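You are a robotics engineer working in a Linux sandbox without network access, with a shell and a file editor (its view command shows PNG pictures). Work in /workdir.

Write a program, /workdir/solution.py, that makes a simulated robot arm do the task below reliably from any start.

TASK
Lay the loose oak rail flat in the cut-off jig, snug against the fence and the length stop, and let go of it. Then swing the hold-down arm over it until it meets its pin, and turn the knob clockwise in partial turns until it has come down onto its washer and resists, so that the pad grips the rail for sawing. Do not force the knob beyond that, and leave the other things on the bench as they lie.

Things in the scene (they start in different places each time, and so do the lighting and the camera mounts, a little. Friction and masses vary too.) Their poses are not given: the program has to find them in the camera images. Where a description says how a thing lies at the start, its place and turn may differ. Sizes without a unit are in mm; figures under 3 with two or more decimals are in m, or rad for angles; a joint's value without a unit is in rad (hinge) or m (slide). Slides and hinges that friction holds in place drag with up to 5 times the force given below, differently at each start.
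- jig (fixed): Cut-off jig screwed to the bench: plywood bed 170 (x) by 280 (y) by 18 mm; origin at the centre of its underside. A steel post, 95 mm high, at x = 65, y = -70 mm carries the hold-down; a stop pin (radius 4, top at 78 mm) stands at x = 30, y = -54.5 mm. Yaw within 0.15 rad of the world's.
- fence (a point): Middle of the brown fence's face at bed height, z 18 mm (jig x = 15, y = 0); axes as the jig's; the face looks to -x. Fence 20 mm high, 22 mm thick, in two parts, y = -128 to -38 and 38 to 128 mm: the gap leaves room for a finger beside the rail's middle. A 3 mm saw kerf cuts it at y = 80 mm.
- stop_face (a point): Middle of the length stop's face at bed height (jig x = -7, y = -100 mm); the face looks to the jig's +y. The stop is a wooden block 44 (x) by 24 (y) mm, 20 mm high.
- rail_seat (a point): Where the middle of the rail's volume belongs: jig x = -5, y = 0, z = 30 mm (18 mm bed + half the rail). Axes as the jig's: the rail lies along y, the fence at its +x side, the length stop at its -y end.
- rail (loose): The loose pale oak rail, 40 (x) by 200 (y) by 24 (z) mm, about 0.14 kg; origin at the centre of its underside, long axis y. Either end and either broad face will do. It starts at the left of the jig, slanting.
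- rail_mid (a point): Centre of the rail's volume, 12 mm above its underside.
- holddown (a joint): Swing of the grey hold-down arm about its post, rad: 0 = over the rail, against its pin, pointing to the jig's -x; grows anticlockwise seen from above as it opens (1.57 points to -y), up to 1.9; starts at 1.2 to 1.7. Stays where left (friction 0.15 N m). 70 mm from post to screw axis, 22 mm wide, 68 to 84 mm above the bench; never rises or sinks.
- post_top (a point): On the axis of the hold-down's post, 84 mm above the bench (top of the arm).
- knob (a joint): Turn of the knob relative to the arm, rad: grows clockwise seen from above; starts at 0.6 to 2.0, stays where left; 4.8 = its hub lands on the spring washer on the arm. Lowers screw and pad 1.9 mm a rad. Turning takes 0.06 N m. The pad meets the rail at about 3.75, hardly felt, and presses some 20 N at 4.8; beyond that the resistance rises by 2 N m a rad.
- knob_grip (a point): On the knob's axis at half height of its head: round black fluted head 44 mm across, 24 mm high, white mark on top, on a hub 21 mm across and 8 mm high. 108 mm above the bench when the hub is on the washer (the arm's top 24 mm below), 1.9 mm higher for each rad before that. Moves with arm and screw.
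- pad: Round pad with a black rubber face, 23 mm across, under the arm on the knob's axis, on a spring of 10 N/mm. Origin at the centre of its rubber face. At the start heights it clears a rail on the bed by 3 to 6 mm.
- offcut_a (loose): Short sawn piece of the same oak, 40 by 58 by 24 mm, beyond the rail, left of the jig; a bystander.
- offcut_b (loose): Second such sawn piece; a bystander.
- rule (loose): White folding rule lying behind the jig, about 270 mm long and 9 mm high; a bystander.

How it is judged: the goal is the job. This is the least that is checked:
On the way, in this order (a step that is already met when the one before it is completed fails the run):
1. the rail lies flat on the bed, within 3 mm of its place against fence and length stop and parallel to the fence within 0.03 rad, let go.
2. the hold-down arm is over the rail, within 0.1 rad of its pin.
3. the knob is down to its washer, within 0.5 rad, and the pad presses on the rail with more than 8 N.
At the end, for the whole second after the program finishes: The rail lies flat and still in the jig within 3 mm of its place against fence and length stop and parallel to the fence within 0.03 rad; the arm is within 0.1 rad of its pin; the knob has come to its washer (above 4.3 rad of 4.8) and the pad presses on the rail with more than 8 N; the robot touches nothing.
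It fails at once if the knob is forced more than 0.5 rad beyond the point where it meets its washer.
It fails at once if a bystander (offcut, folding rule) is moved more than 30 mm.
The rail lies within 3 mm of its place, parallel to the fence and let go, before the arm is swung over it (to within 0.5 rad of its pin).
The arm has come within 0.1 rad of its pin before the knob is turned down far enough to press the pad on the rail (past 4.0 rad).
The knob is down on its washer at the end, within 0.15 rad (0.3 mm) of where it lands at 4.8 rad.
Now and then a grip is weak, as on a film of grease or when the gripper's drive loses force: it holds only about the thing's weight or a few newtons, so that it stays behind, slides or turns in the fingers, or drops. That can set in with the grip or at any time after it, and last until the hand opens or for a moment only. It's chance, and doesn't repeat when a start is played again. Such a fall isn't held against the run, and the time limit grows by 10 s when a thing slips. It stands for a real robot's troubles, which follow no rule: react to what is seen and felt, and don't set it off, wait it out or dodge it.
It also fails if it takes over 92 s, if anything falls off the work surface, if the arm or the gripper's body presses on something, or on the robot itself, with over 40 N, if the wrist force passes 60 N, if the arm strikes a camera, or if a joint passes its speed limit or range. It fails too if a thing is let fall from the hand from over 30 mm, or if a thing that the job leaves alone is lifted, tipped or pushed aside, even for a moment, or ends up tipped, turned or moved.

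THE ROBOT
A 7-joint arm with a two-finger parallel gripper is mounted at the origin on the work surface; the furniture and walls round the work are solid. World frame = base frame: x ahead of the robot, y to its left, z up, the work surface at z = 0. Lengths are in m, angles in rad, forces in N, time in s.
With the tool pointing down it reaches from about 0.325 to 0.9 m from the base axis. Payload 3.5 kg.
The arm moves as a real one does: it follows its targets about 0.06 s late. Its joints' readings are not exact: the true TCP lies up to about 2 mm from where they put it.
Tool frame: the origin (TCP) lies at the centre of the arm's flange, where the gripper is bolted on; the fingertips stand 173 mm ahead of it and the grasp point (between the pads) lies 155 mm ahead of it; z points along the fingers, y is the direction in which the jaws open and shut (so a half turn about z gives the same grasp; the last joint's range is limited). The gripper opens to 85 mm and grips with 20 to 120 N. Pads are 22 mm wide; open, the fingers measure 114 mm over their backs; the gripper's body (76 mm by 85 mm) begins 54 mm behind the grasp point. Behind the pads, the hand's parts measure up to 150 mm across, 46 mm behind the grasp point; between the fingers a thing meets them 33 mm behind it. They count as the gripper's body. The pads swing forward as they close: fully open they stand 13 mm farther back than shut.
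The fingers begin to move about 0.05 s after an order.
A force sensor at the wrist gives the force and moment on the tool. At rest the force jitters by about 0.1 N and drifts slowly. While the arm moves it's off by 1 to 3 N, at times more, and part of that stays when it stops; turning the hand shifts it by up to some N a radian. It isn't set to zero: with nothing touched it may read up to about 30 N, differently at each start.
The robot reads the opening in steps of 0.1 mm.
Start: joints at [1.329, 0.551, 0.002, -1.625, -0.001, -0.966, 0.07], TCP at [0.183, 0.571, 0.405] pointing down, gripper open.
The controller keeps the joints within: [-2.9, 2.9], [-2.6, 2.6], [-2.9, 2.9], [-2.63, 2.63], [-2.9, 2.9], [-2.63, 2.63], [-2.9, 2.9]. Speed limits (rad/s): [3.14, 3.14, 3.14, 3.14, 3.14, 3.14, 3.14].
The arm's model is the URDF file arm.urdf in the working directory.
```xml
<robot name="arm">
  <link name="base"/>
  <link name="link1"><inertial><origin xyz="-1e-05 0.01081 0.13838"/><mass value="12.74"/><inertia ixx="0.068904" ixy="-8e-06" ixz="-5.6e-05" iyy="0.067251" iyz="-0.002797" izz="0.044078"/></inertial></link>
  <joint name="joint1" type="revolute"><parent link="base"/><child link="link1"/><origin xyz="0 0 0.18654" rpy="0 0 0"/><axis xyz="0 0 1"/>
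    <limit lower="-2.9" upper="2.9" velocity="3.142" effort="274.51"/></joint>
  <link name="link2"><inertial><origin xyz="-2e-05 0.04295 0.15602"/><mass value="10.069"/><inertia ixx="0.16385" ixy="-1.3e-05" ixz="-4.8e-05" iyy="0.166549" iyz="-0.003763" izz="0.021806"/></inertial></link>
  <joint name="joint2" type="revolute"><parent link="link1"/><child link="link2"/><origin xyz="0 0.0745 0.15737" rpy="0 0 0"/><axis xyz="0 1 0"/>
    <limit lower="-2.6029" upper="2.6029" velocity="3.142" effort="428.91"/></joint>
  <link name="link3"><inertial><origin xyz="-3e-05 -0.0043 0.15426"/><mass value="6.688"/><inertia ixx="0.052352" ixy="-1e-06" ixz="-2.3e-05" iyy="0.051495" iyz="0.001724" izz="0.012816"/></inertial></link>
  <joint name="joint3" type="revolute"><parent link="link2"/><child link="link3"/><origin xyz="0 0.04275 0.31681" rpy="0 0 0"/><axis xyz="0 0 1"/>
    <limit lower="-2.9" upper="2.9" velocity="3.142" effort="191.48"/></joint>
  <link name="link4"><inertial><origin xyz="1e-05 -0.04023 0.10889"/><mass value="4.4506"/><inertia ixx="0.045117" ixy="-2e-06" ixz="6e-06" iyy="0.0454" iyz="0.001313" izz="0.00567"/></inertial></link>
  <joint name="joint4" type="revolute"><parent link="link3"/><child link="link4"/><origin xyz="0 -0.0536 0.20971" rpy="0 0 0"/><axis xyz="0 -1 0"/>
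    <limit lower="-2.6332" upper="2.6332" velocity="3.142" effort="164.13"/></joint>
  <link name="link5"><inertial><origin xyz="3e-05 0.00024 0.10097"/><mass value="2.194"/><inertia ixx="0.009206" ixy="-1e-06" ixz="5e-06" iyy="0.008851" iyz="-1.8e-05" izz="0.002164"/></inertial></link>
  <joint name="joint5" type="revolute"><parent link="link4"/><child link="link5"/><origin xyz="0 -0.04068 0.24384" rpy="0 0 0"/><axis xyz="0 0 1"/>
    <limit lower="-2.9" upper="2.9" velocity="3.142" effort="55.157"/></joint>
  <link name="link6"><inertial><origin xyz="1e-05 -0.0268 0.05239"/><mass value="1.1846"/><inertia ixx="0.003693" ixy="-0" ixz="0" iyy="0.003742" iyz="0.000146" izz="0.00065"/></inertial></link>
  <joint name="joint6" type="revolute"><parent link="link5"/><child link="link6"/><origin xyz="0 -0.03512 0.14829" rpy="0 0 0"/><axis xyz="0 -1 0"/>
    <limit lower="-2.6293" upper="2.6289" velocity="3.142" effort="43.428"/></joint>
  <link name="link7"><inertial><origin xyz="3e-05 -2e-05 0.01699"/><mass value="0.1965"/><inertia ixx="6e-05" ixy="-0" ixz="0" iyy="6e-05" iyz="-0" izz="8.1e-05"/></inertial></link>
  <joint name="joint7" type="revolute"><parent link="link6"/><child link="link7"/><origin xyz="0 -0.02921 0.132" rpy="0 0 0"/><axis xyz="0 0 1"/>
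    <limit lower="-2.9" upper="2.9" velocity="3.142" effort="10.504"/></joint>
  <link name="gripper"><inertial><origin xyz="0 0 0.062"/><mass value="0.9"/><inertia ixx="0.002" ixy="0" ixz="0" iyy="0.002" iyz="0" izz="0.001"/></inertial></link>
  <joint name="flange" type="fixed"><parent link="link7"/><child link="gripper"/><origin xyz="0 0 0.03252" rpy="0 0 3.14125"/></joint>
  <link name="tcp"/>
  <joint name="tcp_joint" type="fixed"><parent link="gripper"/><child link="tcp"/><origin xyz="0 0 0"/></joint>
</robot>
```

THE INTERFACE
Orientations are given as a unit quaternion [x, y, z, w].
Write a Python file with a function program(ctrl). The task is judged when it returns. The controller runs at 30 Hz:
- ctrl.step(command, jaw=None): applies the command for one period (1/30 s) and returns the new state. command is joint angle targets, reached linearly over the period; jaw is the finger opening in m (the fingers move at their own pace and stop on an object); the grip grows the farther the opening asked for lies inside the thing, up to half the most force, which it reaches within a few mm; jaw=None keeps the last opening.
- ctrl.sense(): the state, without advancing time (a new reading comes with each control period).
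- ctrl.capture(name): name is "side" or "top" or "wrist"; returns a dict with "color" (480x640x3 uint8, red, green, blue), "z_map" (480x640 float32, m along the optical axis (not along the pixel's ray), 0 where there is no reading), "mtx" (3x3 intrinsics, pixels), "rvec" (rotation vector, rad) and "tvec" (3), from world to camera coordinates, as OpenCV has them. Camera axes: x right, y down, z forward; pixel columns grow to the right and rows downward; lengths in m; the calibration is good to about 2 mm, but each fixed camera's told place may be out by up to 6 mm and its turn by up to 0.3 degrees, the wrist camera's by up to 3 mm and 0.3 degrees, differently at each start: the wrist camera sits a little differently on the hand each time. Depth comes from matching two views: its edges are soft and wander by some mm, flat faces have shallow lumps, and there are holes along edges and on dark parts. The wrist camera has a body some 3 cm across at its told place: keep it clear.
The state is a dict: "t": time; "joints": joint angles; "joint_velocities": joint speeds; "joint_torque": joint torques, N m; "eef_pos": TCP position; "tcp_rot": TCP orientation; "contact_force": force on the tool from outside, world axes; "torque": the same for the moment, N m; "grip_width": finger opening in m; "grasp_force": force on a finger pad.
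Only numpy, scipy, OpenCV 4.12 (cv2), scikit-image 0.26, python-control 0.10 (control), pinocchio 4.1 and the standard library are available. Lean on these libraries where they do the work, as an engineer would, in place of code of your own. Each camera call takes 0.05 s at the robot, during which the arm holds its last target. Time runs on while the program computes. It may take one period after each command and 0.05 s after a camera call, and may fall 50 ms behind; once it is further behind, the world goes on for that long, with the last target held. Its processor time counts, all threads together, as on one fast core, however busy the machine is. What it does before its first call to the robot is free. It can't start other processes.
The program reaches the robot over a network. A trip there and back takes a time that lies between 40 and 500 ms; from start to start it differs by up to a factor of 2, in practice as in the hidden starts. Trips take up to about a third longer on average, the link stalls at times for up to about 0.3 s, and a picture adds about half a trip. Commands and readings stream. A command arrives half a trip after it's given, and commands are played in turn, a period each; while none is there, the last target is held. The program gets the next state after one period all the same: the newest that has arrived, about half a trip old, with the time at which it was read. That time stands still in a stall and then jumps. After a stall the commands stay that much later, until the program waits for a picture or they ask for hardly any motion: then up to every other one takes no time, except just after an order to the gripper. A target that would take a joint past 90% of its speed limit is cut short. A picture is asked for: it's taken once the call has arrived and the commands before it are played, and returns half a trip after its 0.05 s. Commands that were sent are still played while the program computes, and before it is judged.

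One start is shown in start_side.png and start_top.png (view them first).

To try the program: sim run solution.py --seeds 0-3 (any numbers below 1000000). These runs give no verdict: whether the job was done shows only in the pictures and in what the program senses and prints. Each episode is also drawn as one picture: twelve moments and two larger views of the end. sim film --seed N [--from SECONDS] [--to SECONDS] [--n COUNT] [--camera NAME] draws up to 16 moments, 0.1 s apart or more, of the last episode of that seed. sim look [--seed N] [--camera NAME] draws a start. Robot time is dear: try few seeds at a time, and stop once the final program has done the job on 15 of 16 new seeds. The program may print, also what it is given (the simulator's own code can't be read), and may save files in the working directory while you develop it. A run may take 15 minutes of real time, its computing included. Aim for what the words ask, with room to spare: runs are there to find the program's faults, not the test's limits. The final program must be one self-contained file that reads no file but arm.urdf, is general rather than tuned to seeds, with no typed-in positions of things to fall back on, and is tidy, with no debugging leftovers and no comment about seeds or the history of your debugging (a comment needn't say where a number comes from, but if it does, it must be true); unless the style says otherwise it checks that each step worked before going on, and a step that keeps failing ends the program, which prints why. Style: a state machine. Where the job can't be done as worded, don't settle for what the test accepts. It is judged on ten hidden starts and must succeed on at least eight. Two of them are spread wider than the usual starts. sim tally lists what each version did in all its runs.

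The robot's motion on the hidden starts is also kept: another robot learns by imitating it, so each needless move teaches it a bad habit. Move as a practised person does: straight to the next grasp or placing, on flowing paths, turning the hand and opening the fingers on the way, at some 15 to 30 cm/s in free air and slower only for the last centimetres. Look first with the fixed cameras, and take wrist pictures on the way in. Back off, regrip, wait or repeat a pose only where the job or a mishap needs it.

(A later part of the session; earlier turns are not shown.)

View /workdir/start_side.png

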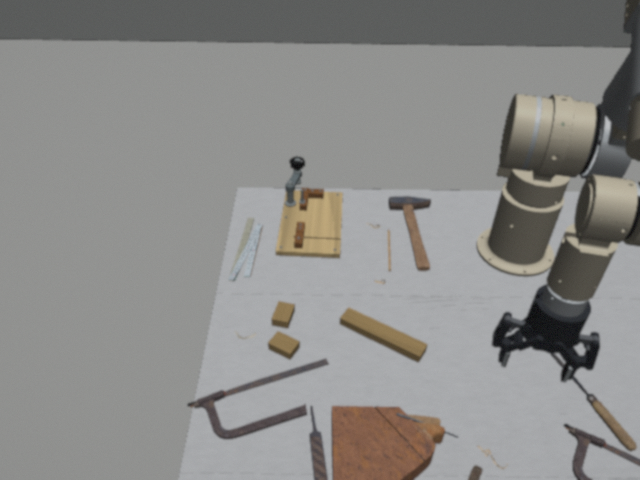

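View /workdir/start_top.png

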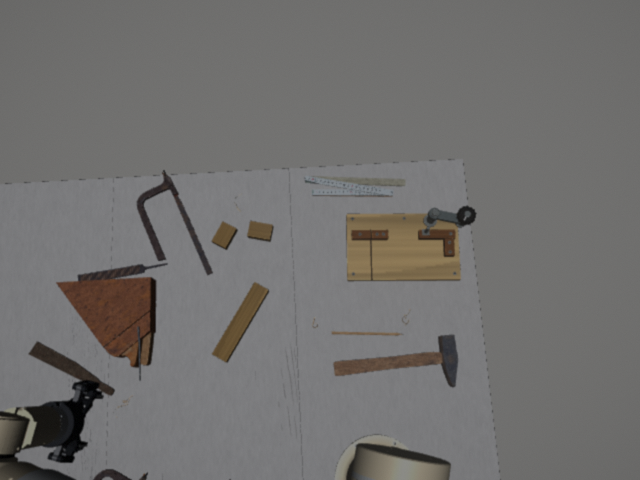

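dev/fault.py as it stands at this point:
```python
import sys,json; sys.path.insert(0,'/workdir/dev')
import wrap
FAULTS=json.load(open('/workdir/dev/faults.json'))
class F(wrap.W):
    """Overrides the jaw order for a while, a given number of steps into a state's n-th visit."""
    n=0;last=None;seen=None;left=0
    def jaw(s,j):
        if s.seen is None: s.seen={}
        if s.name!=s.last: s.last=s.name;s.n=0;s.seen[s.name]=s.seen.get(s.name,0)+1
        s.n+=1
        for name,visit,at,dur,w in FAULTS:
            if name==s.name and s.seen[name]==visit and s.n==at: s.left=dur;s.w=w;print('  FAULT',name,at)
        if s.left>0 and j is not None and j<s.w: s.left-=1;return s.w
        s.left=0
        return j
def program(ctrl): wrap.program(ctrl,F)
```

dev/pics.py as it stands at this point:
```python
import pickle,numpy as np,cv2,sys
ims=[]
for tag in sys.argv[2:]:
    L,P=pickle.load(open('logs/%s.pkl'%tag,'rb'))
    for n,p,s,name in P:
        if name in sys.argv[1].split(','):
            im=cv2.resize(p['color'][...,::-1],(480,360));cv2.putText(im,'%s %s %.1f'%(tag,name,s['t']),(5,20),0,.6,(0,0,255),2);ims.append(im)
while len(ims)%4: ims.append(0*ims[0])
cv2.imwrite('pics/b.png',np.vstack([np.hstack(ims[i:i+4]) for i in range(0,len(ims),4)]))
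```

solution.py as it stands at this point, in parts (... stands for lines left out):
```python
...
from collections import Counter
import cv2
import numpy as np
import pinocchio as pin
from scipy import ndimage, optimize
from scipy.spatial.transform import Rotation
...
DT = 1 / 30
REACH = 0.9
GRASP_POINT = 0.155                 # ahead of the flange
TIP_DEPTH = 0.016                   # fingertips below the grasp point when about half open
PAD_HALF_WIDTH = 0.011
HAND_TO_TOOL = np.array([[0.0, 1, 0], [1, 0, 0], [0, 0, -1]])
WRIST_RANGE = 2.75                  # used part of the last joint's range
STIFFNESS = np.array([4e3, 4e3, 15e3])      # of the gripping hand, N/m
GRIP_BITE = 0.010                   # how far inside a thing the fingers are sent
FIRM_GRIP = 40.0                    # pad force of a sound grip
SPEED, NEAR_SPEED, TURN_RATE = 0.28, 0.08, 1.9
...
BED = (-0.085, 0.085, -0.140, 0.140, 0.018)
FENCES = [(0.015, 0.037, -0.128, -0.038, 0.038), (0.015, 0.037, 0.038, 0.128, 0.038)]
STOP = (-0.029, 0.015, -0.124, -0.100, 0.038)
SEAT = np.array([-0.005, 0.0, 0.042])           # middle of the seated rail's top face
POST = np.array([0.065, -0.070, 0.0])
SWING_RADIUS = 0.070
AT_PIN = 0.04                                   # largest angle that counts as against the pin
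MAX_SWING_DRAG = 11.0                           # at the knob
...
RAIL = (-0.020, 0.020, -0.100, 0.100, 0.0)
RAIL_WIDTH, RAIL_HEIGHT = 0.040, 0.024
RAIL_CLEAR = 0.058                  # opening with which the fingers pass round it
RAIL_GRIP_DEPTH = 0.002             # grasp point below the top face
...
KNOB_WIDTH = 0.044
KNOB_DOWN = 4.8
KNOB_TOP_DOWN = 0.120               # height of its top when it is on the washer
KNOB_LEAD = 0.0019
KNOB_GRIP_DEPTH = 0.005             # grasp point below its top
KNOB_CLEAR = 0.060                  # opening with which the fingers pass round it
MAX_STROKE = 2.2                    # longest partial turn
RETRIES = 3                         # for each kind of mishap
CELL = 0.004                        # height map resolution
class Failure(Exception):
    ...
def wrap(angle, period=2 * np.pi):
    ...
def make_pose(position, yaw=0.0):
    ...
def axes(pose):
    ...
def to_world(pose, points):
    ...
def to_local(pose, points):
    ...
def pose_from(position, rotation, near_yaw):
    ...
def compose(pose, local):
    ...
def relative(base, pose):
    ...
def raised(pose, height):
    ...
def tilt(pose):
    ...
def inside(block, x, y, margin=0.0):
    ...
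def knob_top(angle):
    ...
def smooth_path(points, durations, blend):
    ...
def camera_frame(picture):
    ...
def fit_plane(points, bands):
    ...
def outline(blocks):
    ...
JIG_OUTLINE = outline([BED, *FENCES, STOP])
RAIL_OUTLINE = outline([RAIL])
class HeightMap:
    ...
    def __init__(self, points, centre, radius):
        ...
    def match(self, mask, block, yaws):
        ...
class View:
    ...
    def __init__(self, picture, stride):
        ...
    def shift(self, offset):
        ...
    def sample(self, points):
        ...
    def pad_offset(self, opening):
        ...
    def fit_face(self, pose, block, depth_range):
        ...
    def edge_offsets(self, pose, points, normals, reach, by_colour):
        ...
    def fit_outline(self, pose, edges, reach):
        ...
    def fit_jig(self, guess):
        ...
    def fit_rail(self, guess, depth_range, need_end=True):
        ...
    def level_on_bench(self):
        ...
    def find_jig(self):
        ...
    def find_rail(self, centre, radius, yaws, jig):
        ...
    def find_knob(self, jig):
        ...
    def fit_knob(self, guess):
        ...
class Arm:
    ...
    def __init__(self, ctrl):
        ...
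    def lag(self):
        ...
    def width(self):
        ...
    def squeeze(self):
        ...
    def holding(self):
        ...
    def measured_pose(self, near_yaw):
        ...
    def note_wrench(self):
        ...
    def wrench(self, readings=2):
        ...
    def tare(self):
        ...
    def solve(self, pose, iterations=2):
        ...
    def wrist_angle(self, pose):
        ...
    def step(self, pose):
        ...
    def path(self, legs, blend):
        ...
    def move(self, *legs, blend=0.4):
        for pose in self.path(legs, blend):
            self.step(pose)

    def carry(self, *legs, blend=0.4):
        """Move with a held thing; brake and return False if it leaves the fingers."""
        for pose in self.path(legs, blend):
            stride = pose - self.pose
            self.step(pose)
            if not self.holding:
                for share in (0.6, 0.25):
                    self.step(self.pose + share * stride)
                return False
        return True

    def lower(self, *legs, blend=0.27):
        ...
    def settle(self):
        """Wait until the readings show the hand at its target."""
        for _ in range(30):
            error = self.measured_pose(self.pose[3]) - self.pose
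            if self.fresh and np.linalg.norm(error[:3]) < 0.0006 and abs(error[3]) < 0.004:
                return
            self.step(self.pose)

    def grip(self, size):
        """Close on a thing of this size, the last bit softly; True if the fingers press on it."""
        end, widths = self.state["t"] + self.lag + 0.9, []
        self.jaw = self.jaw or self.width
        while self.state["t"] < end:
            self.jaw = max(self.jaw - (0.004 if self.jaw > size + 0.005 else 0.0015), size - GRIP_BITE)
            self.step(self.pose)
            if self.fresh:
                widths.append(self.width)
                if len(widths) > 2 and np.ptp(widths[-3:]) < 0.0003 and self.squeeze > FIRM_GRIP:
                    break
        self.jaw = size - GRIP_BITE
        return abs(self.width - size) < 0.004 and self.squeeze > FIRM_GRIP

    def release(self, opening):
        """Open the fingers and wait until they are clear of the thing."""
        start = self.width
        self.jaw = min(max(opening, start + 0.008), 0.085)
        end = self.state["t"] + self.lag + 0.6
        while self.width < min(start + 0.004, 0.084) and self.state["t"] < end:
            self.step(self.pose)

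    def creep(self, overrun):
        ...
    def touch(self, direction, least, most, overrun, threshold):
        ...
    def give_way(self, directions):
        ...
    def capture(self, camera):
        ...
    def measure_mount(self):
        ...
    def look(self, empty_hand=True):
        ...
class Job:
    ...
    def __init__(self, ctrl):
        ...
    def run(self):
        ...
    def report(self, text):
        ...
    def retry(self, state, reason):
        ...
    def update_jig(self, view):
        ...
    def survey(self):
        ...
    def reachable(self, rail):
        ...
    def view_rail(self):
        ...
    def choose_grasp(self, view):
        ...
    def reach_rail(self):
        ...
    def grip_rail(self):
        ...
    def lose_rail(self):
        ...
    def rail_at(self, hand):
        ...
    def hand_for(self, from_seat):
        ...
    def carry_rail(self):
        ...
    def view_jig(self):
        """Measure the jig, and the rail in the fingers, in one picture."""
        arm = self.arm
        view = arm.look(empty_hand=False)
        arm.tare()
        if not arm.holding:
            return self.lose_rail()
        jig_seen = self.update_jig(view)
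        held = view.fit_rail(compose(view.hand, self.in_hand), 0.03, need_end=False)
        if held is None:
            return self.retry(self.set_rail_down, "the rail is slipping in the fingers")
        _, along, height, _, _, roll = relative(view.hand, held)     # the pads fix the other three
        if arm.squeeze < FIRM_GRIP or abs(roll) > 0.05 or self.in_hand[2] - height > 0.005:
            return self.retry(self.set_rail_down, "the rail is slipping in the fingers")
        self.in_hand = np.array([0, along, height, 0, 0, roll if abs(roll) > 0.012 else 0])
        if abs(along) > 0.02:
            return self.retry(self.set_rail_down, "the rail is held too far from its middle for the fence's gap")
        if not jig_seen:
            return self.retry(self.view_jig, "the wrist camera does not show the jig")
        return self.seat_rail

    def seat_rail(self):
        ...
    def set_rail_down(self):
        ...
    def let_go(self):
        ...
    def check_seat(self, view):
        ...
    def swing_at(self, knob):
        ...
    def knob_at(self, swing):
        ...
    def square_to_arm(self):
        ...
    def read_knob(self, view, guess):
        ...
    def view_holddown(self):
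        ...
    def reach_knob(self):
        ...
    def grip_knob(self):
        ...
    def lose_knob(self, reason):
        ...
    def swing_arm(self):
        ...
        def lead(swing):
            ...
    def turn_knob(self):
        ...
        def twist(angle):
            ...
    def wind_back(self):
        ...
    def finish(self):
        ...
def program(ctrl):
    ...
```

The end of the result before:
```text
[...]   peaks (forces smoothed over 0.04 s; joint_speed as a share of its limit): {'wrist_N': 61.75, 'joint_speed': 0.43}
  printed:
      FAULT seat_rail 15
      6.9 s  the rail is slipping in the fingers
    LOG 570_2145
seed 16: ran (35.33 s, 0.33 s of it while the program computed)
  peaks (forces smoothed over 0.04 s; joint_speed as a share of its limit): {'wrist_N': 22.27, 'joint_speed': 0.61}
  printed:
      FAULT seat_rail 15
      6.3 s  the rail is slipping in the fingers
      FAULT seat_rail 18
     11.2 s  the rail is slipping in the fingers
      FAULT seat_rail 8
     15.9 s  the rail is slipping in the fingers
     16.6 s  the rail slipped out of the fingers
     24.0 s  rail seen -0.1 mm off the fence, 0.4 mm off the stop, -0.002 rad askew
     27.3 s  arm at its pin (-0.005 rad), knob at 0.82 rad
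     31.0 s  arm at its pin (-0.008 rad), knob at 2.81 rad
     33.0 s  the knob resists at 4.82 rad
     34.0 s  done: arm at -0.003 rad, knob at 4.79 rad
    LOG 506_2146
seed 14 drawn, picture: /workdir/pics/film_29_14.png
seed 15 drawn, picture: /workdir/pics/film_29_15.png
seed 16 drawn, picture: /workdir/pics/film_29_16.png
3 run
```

```bash
cd /workdir; python - <<'E'
import pickle,numpy as np
import matplotlib.pyplot as plt
fig,ax=plt.subplots(3,4,figsize=(20,11))
ev=[('570_2145',5.8,7.5),('537_2143',3.3,9),('506_2146',5.4,8.5),('506_2146',10.2,12.5)]
for n,(tag,a,b) in enumerate(ev):
    L,P=pickle.load(open('logs/%s.pkl'%tag,'rb'));L=[l for l in L if a<l[2]['t']<b];g=lambda k:np.array([l[2][k] for l in L]);t=g('t')
    ax[0,n].plot(t,g('contact_force')-g('contact_force')[0],'.-');ax[1,n].plot(t,g('grip_width')*1e3,'.-');ax[1,n].plot(t,g('grasp_force'),'.-');ax[2,n].plot(t,g('eef_pos')[:,2]-.155,'.-');ax[2,n].plot(t,[l[3][2] for l in L],'.-');ax[2,n].set_ylim(.035,.11)
    if n==0:
        for l in L[-14:]: print('%.3f cmd %.1f meas %.1f sq %.1f w %.1f Fz %.1f'%(l[2]['t'],l[3][2]*1e3,l[2]['eef_pos'][2]*1e3-155,l[2]['grasp_force'],l[2]['grip_width']*1e3,l[2]['contact_force'][2]-l[4][2]),l[5])
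for a in ax.flat:a.grid()
plt.tight_layout();plt.savefig('pics/b.png',dpi=90)
E
```

View /workdir/pics/b.png

```text
6.567 cmd 56.0 meas 59.8 sq 60.4 w 38.6 Fz -0.6 seat_rail
6.567 cmd 54.1 meas 59.8 sq 60.4 w 38.6 Fz -0.6 seat_rail
6.567 cmd 52.4 meas 59.8 sq 60.4 w 38.6 Fz -0.6 seat_rail
6.567 cmd 50.8 meas 59.8 sq 60.4 w 38.6 Fz -0.6 seat_rail
6.567 cmd 49.4 meas 59.8 sq 60.4 w 38.6 Fz -0.6 seat_rail
6.567 cmd 48.0 meas 59.8 sq 60.4 w 38.6 Fz -0.6 seat_rail
6.567 cmd 46.7 meas 59.8 sq 60.4 w 38.6 Fz -0.6 seat_rail
6.567 cmd 45.5 meas 59.8 sq 60.4 w 38.6 Fz -0.6 seat_rail
6.842 cmd 44.5 meas 56.4 sq 0.2 w 40.2 Fz 1.8 seat_rail
6.875 cmd 51.9 meas 56.5 sq 0.2 w 40.2 Fz 1.7 seat_rail
6.908 cmd 59.4 meas 56.6 sq 0.2 w 40.2 Fz 2.1 seat_rail
6.942 cmd 59.4 meas 56.5 sq 0.4 w 40.2 Fz 3.5 set_rail_down
6.975 cmd 59.4 meas 56.0 sq 36.2 w 38.2 Fz 46.9 set_rail_down
7.008 cmd 59.4 meas 56.1 sq 54.4 w 37.1 Fz 52.6 set_rail_down
```

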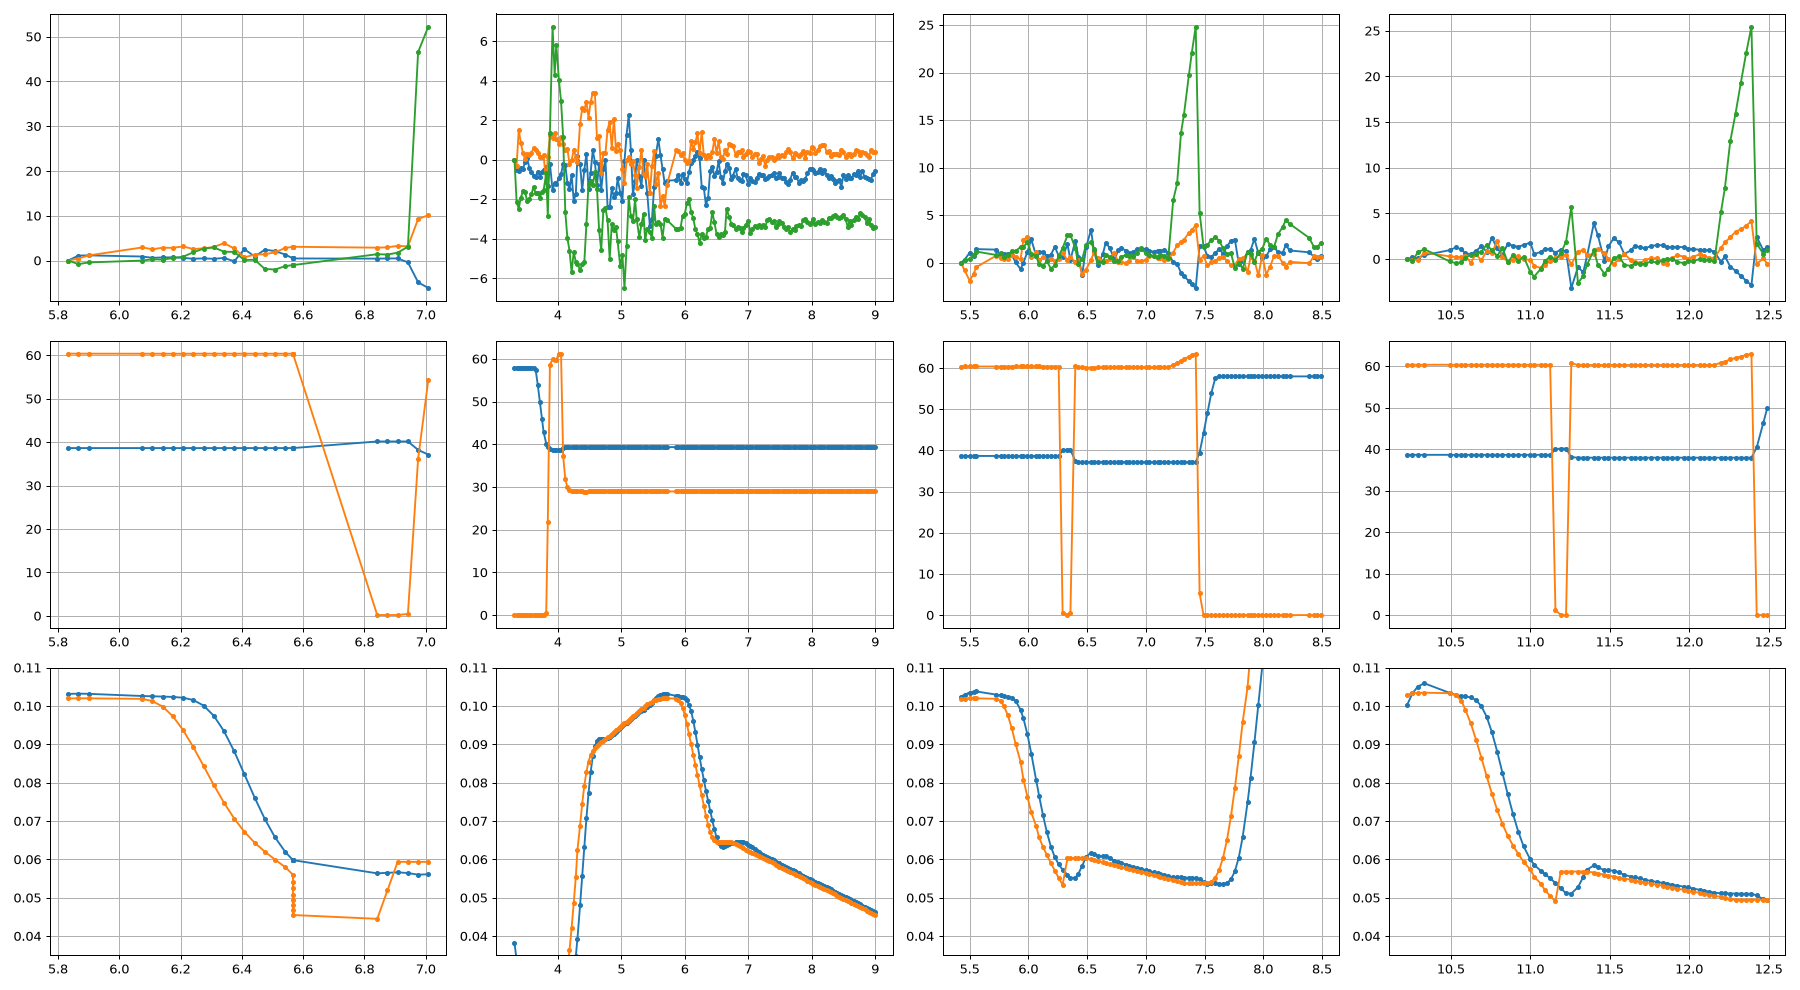

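```bash
cd /workdir; cat > dev/ed9.py <<'E'
s=open('solution.py').read()
def sub(a,b,new):
    global s
    i=s.index(a);j=s.index(b,i);s=s[:i]+new+s[j:]
def rep(a,b):
    global s
    assert a in s,a
    s=s.replace(a,b)
rep('''            self.step(pose)
            if abs(self.squeeze - squeeze)''','''            self.step(pose)
            while not self.fresh:
                self.step(pose)
            if abs(self.squeeze - squeeze)''')
rep("if arm.squeeze < FIRM_GRIP or abs(roll)","if abs(roll)")
sub("    def grip(self, size):","    def release(",'''    def grip(self, size):
        """Close on a thing of this size, the last bit softly; True if the fingers press on it firmly."""
        shut, since_shut, widths = size - GRIP_BITE, 0.0, [np.inf, np.inf]
        while since_shut < self.lag + 0.15:
            self.jaw = max(self.jaw - (0.004 if self.jaw > size + 0.005 else 0.0015), shut)
            self.step(self.pose)
            if self.fresh:
                since_shut += DT * (self.jaw == shut)
                widths.append(self.width)
                if abs(widths[-3] - widths[-1]) < 0.0003 and self.squeeze > FIRM_GRIP:
                    break
        self.jaw = shut
        return abs(self.width - size) < 0.004 and self.squeeze > FIRM_GRIP

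''')
open('solution.py','w').write(s)
E
python dev/ed9.py; echo '[["seat_rail",1,15,3,0.0402]]' > dev/faults.json; rm old/*; mv logs/* old; sim run dev/fault.py --seeds 15 | tee out.txt; cat solution.py | sed -n 1,520p
```

```text
seed 15: ran (26.97 s, 0.21 s of it while the program computed)
  peaks (forces smoothed over 0.04 s; joint_speed as a share of its limit): {'wrist_N': 39.83, 'joint_speed': 0.6}
  printed:
      FAULT seat_rail 15
      6.9 s  the rail is slipping in the fingers
     15.8 s  rail seen -0.2 mm off the fence, 0.4 mm off the stop, 0.000 rad askew
     19.1 s  arm at its pin (-0.012 rad), knob at 0.92 rad
     22.7 s  arm at its pin (-0.014 rad), knob at 2.86 rad
     24.6 s  the knob resists at 4.82 rad
     25.6 s  done: arm at 0.011 rad, knob at 4.81 rad
    LOG 571_2234
seed 15 drawn, picture: /workdir/pics/film_30_15.png
1 run
"""Lay the oak rail in the cut-off jig, swing the hold-down over it and tighten the knob.

A state machine (class Job) on top of a motion layer (class Arm) and picture fitting (class View).

A pose is [x, y, z, yaw, pitch, roll] in the world.  The hand's pose is that of the grasp point,
with x along the jaws' travel, y towards the wrist camera and z up the wrist, so a hand that holds
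the rail has the rail's axes.  Lengths are in m, angles in rad, forces in N.
"""
from collections import Counter

import cv2
import numpy as np
import pinocchio as pin
from scipy import ndimage, optimize
from scipy.spatial.transform import Rotation

cv2.setNumThreads(1)

# Robot
DT = 1 / 30
REACH = 0.9
GRASP_POINT = 0.155                 # ahead of the flange
TIP_DEPTH = 0.016                   # fingertips below the grasp point when about half open
PAD_HALF_WIDTH = 0.011
HAND_TO_TOOL = np.array([[0.0, 1, 0], [1, 0, 0], [0, 0, -1]])
WRIST_RANGE = 2.75                  # used part of the last joint's range
STIFFNESS = np.array([4e3, 4e3, 15e3])      # of the gripping hand, N/m
GRIP_BITE = 0.010                   # how far inside a thing the fingers are sent
FIRM_GRIP = 40.0                    # pad force of a sound grip
SPEED, NEAR_SPEED, TURN_RATE = 0.28, 0.08, 1.9

# Jig, in its own frame.  A block is (x from, x to, y from, y to, top).
BED = (-0.085, 0.085, -0.140, 0.140, 0.018)
FENCES = [(0.015, 0.037, -0.128, -0.038, 0.038), (0.015, 0.037, 0.038, 0.128, 0.038)]
STOP = (-0.029, 0.015, -0.124, -0.100, 0.038)
SEAT = np.array([-0.005, 0.0, 0.042])           # middle of the seated rail's top face
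POST = np.array([0.065, -0.070, 0.0])
SWING_RADIUS = 0.070
AT_PIN = 0.04                                   # largest angle that counts as against the pin
MAX_SWING_DRAG = 11.0                           # at the knob

# Rail, in a frame at the middle of its top face
RAIL = (-0.020, 0.020, -0.100, 0.100, 0.0)
RAIL_WIDTH, RAIL_HEIGHT = 0.040, 0.024
RAIL_CLEAR = 0.058                  # opening with which the fingers pass round it
RAIL_GRIP_DEPTH = 0.002             # grasp point below the top face

# Knob
KNOB_WIDTH = 0.044
KNOB_DOWN = 4.8
KNOB_TOP_DOWN = 0.120               # height of its top when it is on the washer
KNOB_LEAD = 0.0019
KNOB_GRIP_DEPTH = 0.005             # grasp point below its top
KNOB_CLEAR = 0.060                  # opening with which the fingers pass round it
MAX_STROKE = 2.2                    # longest partial turn

RETRIES = 3                         # for each kind of mishap
CELL = 0.004                        # height map resolution


class Failure(Exception):
    """The job cannot go on."""


# ---------------------------------------------------------------- geometry

def wrap(angle, period=2 * np.pi):
    return (angle + period / 2) % period - period / 2


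def make_pose(position, yaw=0.0):
    return np.r_[position, yaw, 0.0, 0.0]


def axes(pose):
    return pin.rpy.rpyToMatrix(pose[5], pose[4], pose[3])


def to_world(pose, points):
    return np.asarray(points) @ axes(pose).T + pose[:3]


def to_local(pose, points):
    return (np.asarray(points) - pose[:3]) @ axes(pose)


def pose_from(position, rotation, near_yaw):
    roll, pitch, yaw = pin.rpy.matrixToRpy(rotation)
    return np.r_[position, near_yaw + wrap(yaw - near_yaw), pitch, roll]


def compose(pose, local):
    return pose_from(to_world(pose, local[:3]), axes(pose) @ axes(local), pose[3] + local[3])


def relative(base, pose):
    return pose_from(to_local(base, pose[:3]), axes(base).T @ axes(pose), pose[3] - base[3])


def raised(pose, height):
    return pose + [0, 0, height, 0, 0, 0]


def tilt(pose):
    return np.hypot(pose[4], pose[5])


def inside(block, x, y, margin=0.0):
    return ((x > block[0] - margin) & (x < block[1] + margin)
            & (y > block[2] - margin) & (y < block[3] + margin))


def knob_top(angle):
    return KNOB_TOP_DOWN + KNOB_LEAD * (KNOB_DOWN - angle)


def smooth_path(points, durations, blend):
    """Sample a timed polyline each period, with its corners and ends rounded over `blend` s."""
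    knots = np.r_[0, np.cumsum(durations)]
    window = np.hanning(round(blend / DT) + 2)[1:-1]
    times = np.arange(2 - len(window), np.ceil(knots[-1] / DT) + len(window)) * DT
    return np.column_stack([np.convolve(np.interp(times, knots, column), window / window.sum(), "valid")
                            for column in np.array(points, float).reshape(len(knots), -1).T])


# ---------------------------------------------------------------- vision

def camera_frame(picture):
    """Rotation from world to camera axes, and the camera's place."""
    rotation = Rotation.from_rotvec(np.ravel(picture["rvec"])).as_matrix()
    return rotation, -rotation.T @ np.ravel(picture["tvec"])


def fit_plane(points, bands):
    """(a, b, c) of z = a x + b y + c through the points that stay within the narrowing bands."""
    plane = np.array([0, 0, np.median(points[:, 2])])
    design = np.c_[points[:, :2], np.ones(len(points))]
    for band in bands:
        near = abs(design @ plane - points[:, 2]) < band
        if near.sum() >= 10:
            plane = np.linalg.lstsq(design[near], points[near, 2], rcond=None)[0]
    return plane


def outline(blocks):
    """Points along the blocks' free top edges, and their outward normals."""
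    points, normals = [], []
    for x0, x1, y0, y1, z in blocks:
        for x, side in ((x0, -1), (x1, 1)):
            for y in np.arange(y0 + 0.004, y1 - 0.003, 0.003):
                points.append((x, y, z))
                normals.append((side, 0, 0))
        for y, side in ((y0, -1), (y1, 1)):
            for x in np.arange(x0 + 0.004, x1 - 0.003, 0.0015):
                points.append((x, y, z))
                normals.append((0, side, 0))
    points, normals = np.array(points), np.array(normals, float)
    beyond = points + 0.001 * normals
    joined = np.any([inside(b, beyond[:, 0], beyond[:, 1]) & (b[4] >= beyond[:, 2]) for b in blocks], axis=0)
    return points[~joined], normals[~joined]


JIG_OUTLINE = outline([BED, *FENCES, STOP])
RAIL_OUTLINE = outline([RAIL])


class HeightMap:
    """Mean height of a point cloud on a grid round a centre; NaN where nothing was seen."""

    def __init__(self, points, centre, radius):
        size = 2 * int(radius / CELL) + 1
        corner = np.asarray(centre[:2]) - size // 2 * CELL
        cells = np.round((points[:, :2] - corner) / CELL).astype(int)
        keep = (cells >= 0).all(1) & (cells < size).all(1)
        index = cells[keep, 0] * size + cells[keep, 1]
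        count = np.bincount(index, minlength=size * size)
        total = np.bincount(index, points[keep, 2], size * size)
        self.height = np.where(count > 0, total / np.maximum(count, 1), np.nan).reshape(size, size)
        self.xy = corner + CELL * np.dstack(np.mgrid[:size, :size])

    def match(self, mask, block, yaws):
        """Best place for the block's footprint, with a free border, in the mask: (score, xy, yaw).
        Each cell seen counts for or against a place; a perfect match scores 1."""
        evidence = np.float32(np.where(np.isnan(self.height), 0, np.where(mask, 1, -1)))
        border = 0.012
        reach = int((np.hypot(block[1], block[3]) + border) / CELL)
        u, v = np.mgrid[-reach:reach + 1, -reach:reach + 1] * CELL
        best = (-np.inf, None, None)
        for yaw in yaws:
            x, y = np.cos(yaw) * u + np.sin(yaw) * v, np.cos(yaw) * v - np.sin(yaw) * u
            kernel = np.float32(2.0 * inside(block, x, y) - inside(block, x, y, border))
            score = cv2.filter2D(evidence, -1, kernel / abs(kernel).sum(), borderType=cv2.BORDER_CONSTANT)
            peak = np.unravel_index(score.argmax(), score.shape)
            if score[peak] > best[0]:
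                best = (score[peak], self.xy[peak], yaw)
        return best


class View:
    """One colour and depth picture, and the fits made in it."""

    def __init__(self, picture, stride):
        self.colour = np.float32(picture["color"])
        self.depth = cv2.medianBlur(picture["z_map"], 3)
        self.matrix = np.asarray(picture["mtx"], float)
        self.rotation, self.centre = camera_frame(picture)
        self.hand = None
        v, u = np.mgrid[:self.depth.shape[0]:stride, :self.depth.shape[1]:stride]
        # Readings smeared across a large step in depth lie in mid-air: leave them out of the cloud.
        patch = np.ones((5, 5), np.uint8)
        step = cv2.dilate(self.depth, patch) - cv2.erode(np.where(self.depth > 0, self.depth, np.inf), patch)
        z = np.where(step < 0.04, self.depth, 0)[::stride, ::stride]
        u, v, z = u[z > 0], v[z > 0], z[z > 0]
        rays = np.c_[u * z, v * z, z] @ (np.linalg.inv(self.matrix).T @ self.rotation)
        self.points = rays + self.centre

    def shift(self, offset):
        self.centre = self.centre + offset
        self.points = self.points + offset

    def sample(self, points):
        """For a 2-D array of world points: the colour seen there, and how far behind them
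        the seen surface lies (negative where they are hidden or have no reading)."""
        seen = (points - self.centre) @ (self.matrix @ self.rotation).T
        u, v = np.float32(seen[..., 0] / seen[..., 2]), np.float32(seen[..., 1] / seen[..., 2])
        return (cv2.remap(self.colour, u, v, cv2.INTER_LINEAR, borderMode=cv2.BORDER_REPLICATE),
                cv2.remap(self.depth, u, v, cv2.INTER_NEAREST) - seen[..., 2])

    def pad_offset(self, opening):
        """Where the empty fingers appear in the hand's frame, less where they are."""
        x, y, z = to_local(self.hand, self.points).T
        sides = [(abs(side * x - opening / 2 - 0.003) < 0.009) & (abs(y - PAD_HALF_WIDTH) < 0.005)
                 & (abs(z - 0.003) < 0.008) for side in (-1, 1)]
        if min(side.sum() for side in sides) < 20:
            return None
        across = np.mean([np.median(x[side]) for side in sides])
        along = np.mean([np.median(y[side]) for side in sides]) - PAD_HALF_WIDTH
        return np.array([across, along, 0.0])

    def fit_face(self, pose, block, depth_range):
        """Move and tilt the pose onto the block's top face; None if that is not in view."""
        local = to_local(pose, self.points)
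        local = local[inside(block, local[:, 0], local[:, 1], -0.008) & (abs(local[:, 2] - block[4]) < depth_range)]
        if len(local) < 100:
            return None
        a, b, c = fit_plane(local, (depth_range, 0.008, 0.004, 0.002, 0.0015))
        return compose(pose, np.array([0, 0, c - block[4], 0, -np.arctan(a), np.arctan(b)]))

    def edge_offsets(self, pose, points, normals, reach, by_colour):
        """How far outside each outline point its edge is seen; NaN where it is not seen."""
        step = reach / 16
        offsets = np.arange(-24, 25) * step
        lines = to_world(pose, points[:, None] + offsets[:, None] * normals[:, None])
        colour, behind = self.sample(lines)
        rows = np.arange(len(points))
        if by_colour:
            along = 0.0005 * np.cross(normals, [0, 0, 1]) @ axes(pose).T
            colour += self.sample(lines + along[:, None])[0] + self.sample(lines - along[:, None])[0]
            slope = np.linalg.norm(ndimage.gaussian_filter1d(colour / 3, 2.5, axis=1, order=1), axis=2)[:, 8:-8]
            peak = slope.argmax(1)
            found = ((peak > 0) & (peak < slope.shape[1] - 1) & (slope[rows, peak] > 6000 * step)
                     & (abs(behind[:, 0]) < 0.004) & (behind[:, -1] > -0.004))
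            return np.where(found, offsets[peak + 8], np.nan)
        on_top = ndimage.uniform_filter1d(np.float32(abs(behind) < 0.006), 5, axis=1, origin=2)
        lower = ndimage.uniform_filter1d(np.float32(behind > 0.006), 7, axis=1, origin=-3)
        peak = (on_top + lower)[:, 6:-6].argmax(1) + 6
        return np.where((on_top[rows, peak] > 0.9) & (lower[rows, peak] > 0.4), offsets[peak], np.nan)

    def fit_outline(self, pose, edges, reach):
        """Slide and turn the pose in its plane onto the edges: by depth first, then by colour.
        Returns it with the number of points found on edges that fix its x and its y."""
        support = (0, 0)
        for reach, by_colour in ((reach, False), (0.006, False), (0.002, True)):
            points, normals = edges
            facing = ((to_local(pose, self.centre) - points) * normals).sum(1)
            sharp = facing < 0.002      # a side face turned to the camera blurs its edge
            points, normals = points[sharp], normals[sharp]
            offsets = self.edge_offsets(pose, points, normals, reach, by_colour)
            seen = np.isfinite(offsets)
            if seen.sum() < 10:
                break
            points, normals, offsets = points[seen], normals[seen], offsets[seen]
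            design = np.c_[normals[:, :2], 10 * (points[:, 0] * normals[:, 1] - points[:, 1] * normals[:, 0])]
            design, offsets = np.vstack([design, 0.5 * np.eye(3)]), np.r_[offsets, 0, 0, 0]
            fit = optimize.least_squares(lambda p: design @ p - 1000 * offsets, np.zeros(3), lambda p: design,
                                         loss="soft_l1", f_scale=0.2, ftol=1e-4)
            dx, dy, turn = fit.x / 1000
            pose = compose(pose, make_pose([dx, dy, 0], 10 * turn))
            if not by_colour:
                agree = abs(fit.fun[:-3]) < 2
                support = tuple(np.count_nonzero(normals[agree, :2], axis=0))
        return pose, support

    def fit_jig(self, guess):
        face = self.fit_face(guess, BED, 0.012)
        if face is None:
            return None
        guess = make_pose([*guess[:2], face[2]], guess[3])
        jig, (across, along) = self.fit_outline(guess, JIG_OUTLINE, 0.020)
        return jig if across >= 20 and along >= 4 else None

    def fit_rail(self, guess, depth_range, need_end=True):
        face = self.fit_face(guess, RAIL, depth_range)
        if face is None:
            return None
        for shift in (0, 0.016, -0.016):    # with one end out of view the guess is loose lengthwise
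            rail, (across, along) = self.fit_outline(compose(face, make_pose([0, shift, 0])), RAIL_OUTLINE, 0.010)
            if across >= 15 and (along >= 6 or not need_end):
                return rail
        return None

    def level_on_bench(self):
        """Keep the points about the bench, with heights counted from the bench as it is seen."""
        plane = fit_plane(self.points[abs(self.points[:, 2]) < 0.015][::20], (0.012, 0.005, 0.004))
        self.points = self.points[(self.points[:, 2] > -0.03) & (self.points[:, 2] < 0.15)]
        self.points[:, 2] -= self.points[:, :2] @ plane[:2] + plane[2]

    def find_jig(self):
        """Rough pose of the jig, sought all over the bench in front of the robot."""
        grid = HeightMap(self.points, (REACH / 2, 0.0), REACH / 2)
        score, xy, yaw = grid.match((grid.height > 0.011) & (grid.height < 0.045), BED, np.arange(-0.3, 0.31, 0.03))
        return make_pose([*xy, 0], yaw) if score > 0.6 else None

    def find_rail(self, centre, radius, yaws, jig):
        """Rough level pose of a rail-shaped thing that stands proud of the bench and the jig."""
        grid = HeightMap(self.points[self.points[:, 2] < 0.09], centre, radius)
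        x, y, _ = np.moveaxis(to_local(jig, np.dstack([grid.xy, np.zeros_like(grid.height)])), 2, 0)
        ground = np.max([inside(b, x, y, 0.003) * b[4] for b in (BED, *FENCES, STOP)], axis=0)
        proud = grid.height > ground + 0.013
        score, xy, yaw = grid.match(proud, RAIL, yaws)
        if score < 0.4:
            return None
        under = proud & (np.linalg.norm(grid.xy - xy, axis=2) < 0.016)
        return make_pose([*xy, np.median(grid.height[under])], yaw) if under.any() else None

    def find_knob(self, jig):
        """Rough middle of the knob's top: the highest thing within the hold-down's sweep."""
        local = to_local(jig, self.points) - POST
        top = (abs(local[:, 2] - knob_top(2.6)) < 0.012) & (np.hypot(local[:, 0], local[:, 1]) < 0.11)
        return np.median(self.points[top], axis=0) if top.sum() >= 15 else None

    def fit_knob(self, guess):
        """Middle of the knob's top, from its grey cap, and the world heading of its white mark."""
        pixel, size = 0.00025, 241
        plane = np.dstack([*(np.mgrid[:size, :size] - size // 2) * pixel, np.zeros((size, size))])
        grey = cv2.GaussianBlur(self.sample(guess + plane)[0].mean(2), (0, 0), 1.0)
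        radius = np.hypot(plane[..., 0], plane[..., 1])
        ring = (radius > 0.009) & (radius < 0.017)
        cap = radius < 0.0065
        contrast = cv2.filter2D(np.log(grey + 20), -1, np.float32(cap / cap.sum() - ring / ring.sum())[50:-50, 50:-50])
        contrast[radius > 0.012] = -1
        peak = np.unravel_index(contrast.argmax(), contrast.shape)
        if contrast[peak] < 0.2:
            return None
        middle = plane[peak]
        headings = np.arange(360) * np.pi / 180
        spokes = np.c_[np.cos(headings), np.sin(headings), 0 * headings]
        radii = np.arange(0.004, 0.018, pixel / 2)
        for _ in range(2):
            polar = self.sample(guess + middle + radii[:, None] * spokes[:, None])[0].mean(2)
            outer = polar[:, (radii > 0.011) & (radii < 0.016)].mean(1)
            mark = headings[ndimage.uniform_filter1d(outer, 11, mode="wrap").argmax()]
            off_mark = abs(wrap(headings - mark)) > 0.5
            fall = ndimage.gaussian_filter1d(polar[:, radii < 0.011], 2.5, axis=1, order=1)
            rim = radii[fall.argmin(1)][off_mark]
            design = np.c_[spokes[off_mark, :2], np.ones(len(rim))]
            middle = middle + np.r_[np.linalg.lstsq(design, rim, rcond=None)[0][:2], 0]
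        if outer.max() < np.median(outer) + 30:
            return None
        weight = np.clip(outer - (outer.max() + np.median(outer)) / 2, 0, None) * ~off_mark
        return guess + middle, np.arctan2(weight @ spokes[:, 1], weight @ spokes[:, 0])


# ---------------------------------------------------------------- motion

class Arm:
    """Streams hand poses to the controller and reads the hand's senses."""

    def __init__(self, ctrl):
        self.model = pin.buildModelFromUrdf("arm.urdf")
        self.data = self.model.createData()
        self.tcp = self.model.getFrameId("tcp")
        self.ctrl = ctrl
        self.state = ctrl.sense()
        self.joints = np.array(self.state["joints"], float)
        self.pose = self.measured_pose(0.0)
        self.jaw = None
        self.fresh = True
        self.trip = np.inf          # round trip of the link
        self.stall = 0.0            # how long the readings have stood still
        self.backlog = 0.0          # how much later the commands are played since a stall
        self.wrenches = []
        self.zero = np.zeros(6)
        self.mount = None
        self.pad_offsets = []

    @property
    def lag(self):
        """Time from a command to the reading of its effect."""
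        return self.trip + self.backlog + 0.06 + DT

    @property
    def width(self):
        return self.state["grip_width"]

    @property
    def squeeze(self):
        return self.state["grasp_force"]

    @property
    def holding(self):
        """Whether something keeps the fingers from shutting as far as they were asked to."""
        return self.width > self.jaw + GRIP_BITE / 2

    def measured_pose(self, near_yaw):
        tool = Rotation.from_quat(self.state["tcp_rot"]).as_matrix()
        return pose_from(self.state["eef_pos"] + GRASP_POINT * tool[:, 2], tool @ HAND_TO_TOOL, near_yaw)

    def note_wrench(self):
        self.wrenches.append(np.r_[self.state["contact_force"], self.state["torque"]])

    def wrench(self, readings=2):
        """Force and moment on the hand since the last tare."""
        return np.mean(self.wrenches[-readings:], axis=0) - self.zero

    def tare(self):
        self.zero = np.mean(self.wrenches[-3:], axis=0)

    def solve(self, pose, iterations=2):
        """Joint angles for a hand pose, near the present ones, with the elbow kept upright."""
        tool = axes(pose) @ HAND_TO_TOOL
        flange = pose[:3] - GRASP_POINT * tool[:, 2]
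        joints = self.joints.copy()
        for _ in range(iterations):
            jacobian = pin.computeFrameJacobian(self.model, self.data, joints, self.tcp, pin.LOCAL_WORLD_ALIGNED)
            now = pin.updateFramePlacement(self.model, self.data, self.tcp)
            error = np.r_[flange - now.translation, pin.log3(tool @ now.rotation.T), -joints[2]]
            joints += np.linalg.solve(np.vstack([jacobian, np.eye(7)[2]]), error)
        return joints

    def wrist_angle(self, pose):
        """The last joint's angle in a nearly upright pose, not wrapped."""
        here = self.solve(np.r_[pose[:3], self.pose[3], 0, 0], 8)
        return here[6] - (pose[3] - self.pose[3])

    def step(self, pose):
        joints = self.solve(pose)
        if np.any(abs(joints) > self.model.upperPositionLimit - 0.03) or abs(joints - self.joints).max() > 3 * DT:
            raise Failure("the hand cannot reach the pose that is needed")
        if abs(joints - self.joints).max() < 1e-5:
            self.backlog = max(self.backlog - DT / 2, 0.0)
        self.joints, self.pose = joints, np.array(pose)
        previous, self.state = self.state, self.ctrl.step(joints, self.jaw)
        self.fresh = self.state["t"] > previous["t"]
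        self.stall = 0.0 if self.fresh else self.stall + DT
        self.backlog = max(self.backlog, self.stall)
        if self.fresh:
            self.note_wrench()

    def path(self, legs, blend):
        """Poses, one a period, that flow through the (pose, speed) legs."""
        poses = [self.pose] + [pose for pose, _ in legs]
        durations = [max(np.linalg.norm((b - a)[:3]) / speed, abs(b - a)[3:].max() / TURN_RATE, 1e-3)
                     for a, b, (_, speed) in zip(poses, poses[1:], legs)]
        return smooth_path(poses, durations, blend)

    def move(self, *legs, blend=0.4):
        for pose in self.path(legs, blend):
            self.step(pose)

    def carry(self, *legs, blend=0.4):
        """Move with a held thing; brake and return False if it leaves the fingers."""
        for pose in self.path(legs, blend):
            stride = pose - self.pose
            self.step(pose)
            if not self.holding:
                for share in (0.6, 0.25):
                    self.step(self.pose + share * stride)
                return False
        return True

    def lower(self, *legs, blend=0.27):
        """Move a held thing down.  If it shifts in the fingers, which changes their force, or
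        touches early, take back the lag and return False: it may now hang lower than thought."""
        squeeze = self.squeeze
        for pose in self.path(legs, blend):
            self.step(pose)
            while not self.fresh:
                self.step(pose)
            if abs(self.squeeze - squeeze) > 2 or self.wrench(1)[2] > 10:
                back = raised(self.measured_pose(self.pose[3]), 0.003) - self.pose
                steps = int(np.linalg.norm(back[:3]) / 0.012) + 1
                for _ in range(steps):
                    self.step(self.pose + back / steps)
                return False
        return True

    def settle(self):
        """Wait until the readings show the hand at its target."""
        for _ in range(30):
            error = self.measured_pose(self.pose[3]) - self.pose
            if self.fresh and np.linalg.norm(error[:3]) < 0.0006 and abs(error[3]) < 0.004:
                return
            self.step(self.pose)

    def grip(self, size):
        """Close on a thing of this size, the last bit softly; True if the fingers press on it firmly."""
        shut, since_shut, widths = size - GRIP_BITE, 0.0, [np.inf, np.inf]
        while since_shut < self.lag + 0.15:
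            self.jaw = max(self.jaw - (0.004 if self.jaw > size + 0.005 else 0.0015), shut)
            self.step(self.pose)
            if self.fresh:
                since_shut += DT * (self.jaw == shut)
                widths.append(self.width)
                if abs(widths[-3] - widths[-1]) < 0.0003 and self.squeeze > FIRM_GRIP:
                    break
        self.jaw = shut
        return abs(self.width - size) < 0.004 and self.squeeze > FIRM_GRIP

    def release(self, opening):
```

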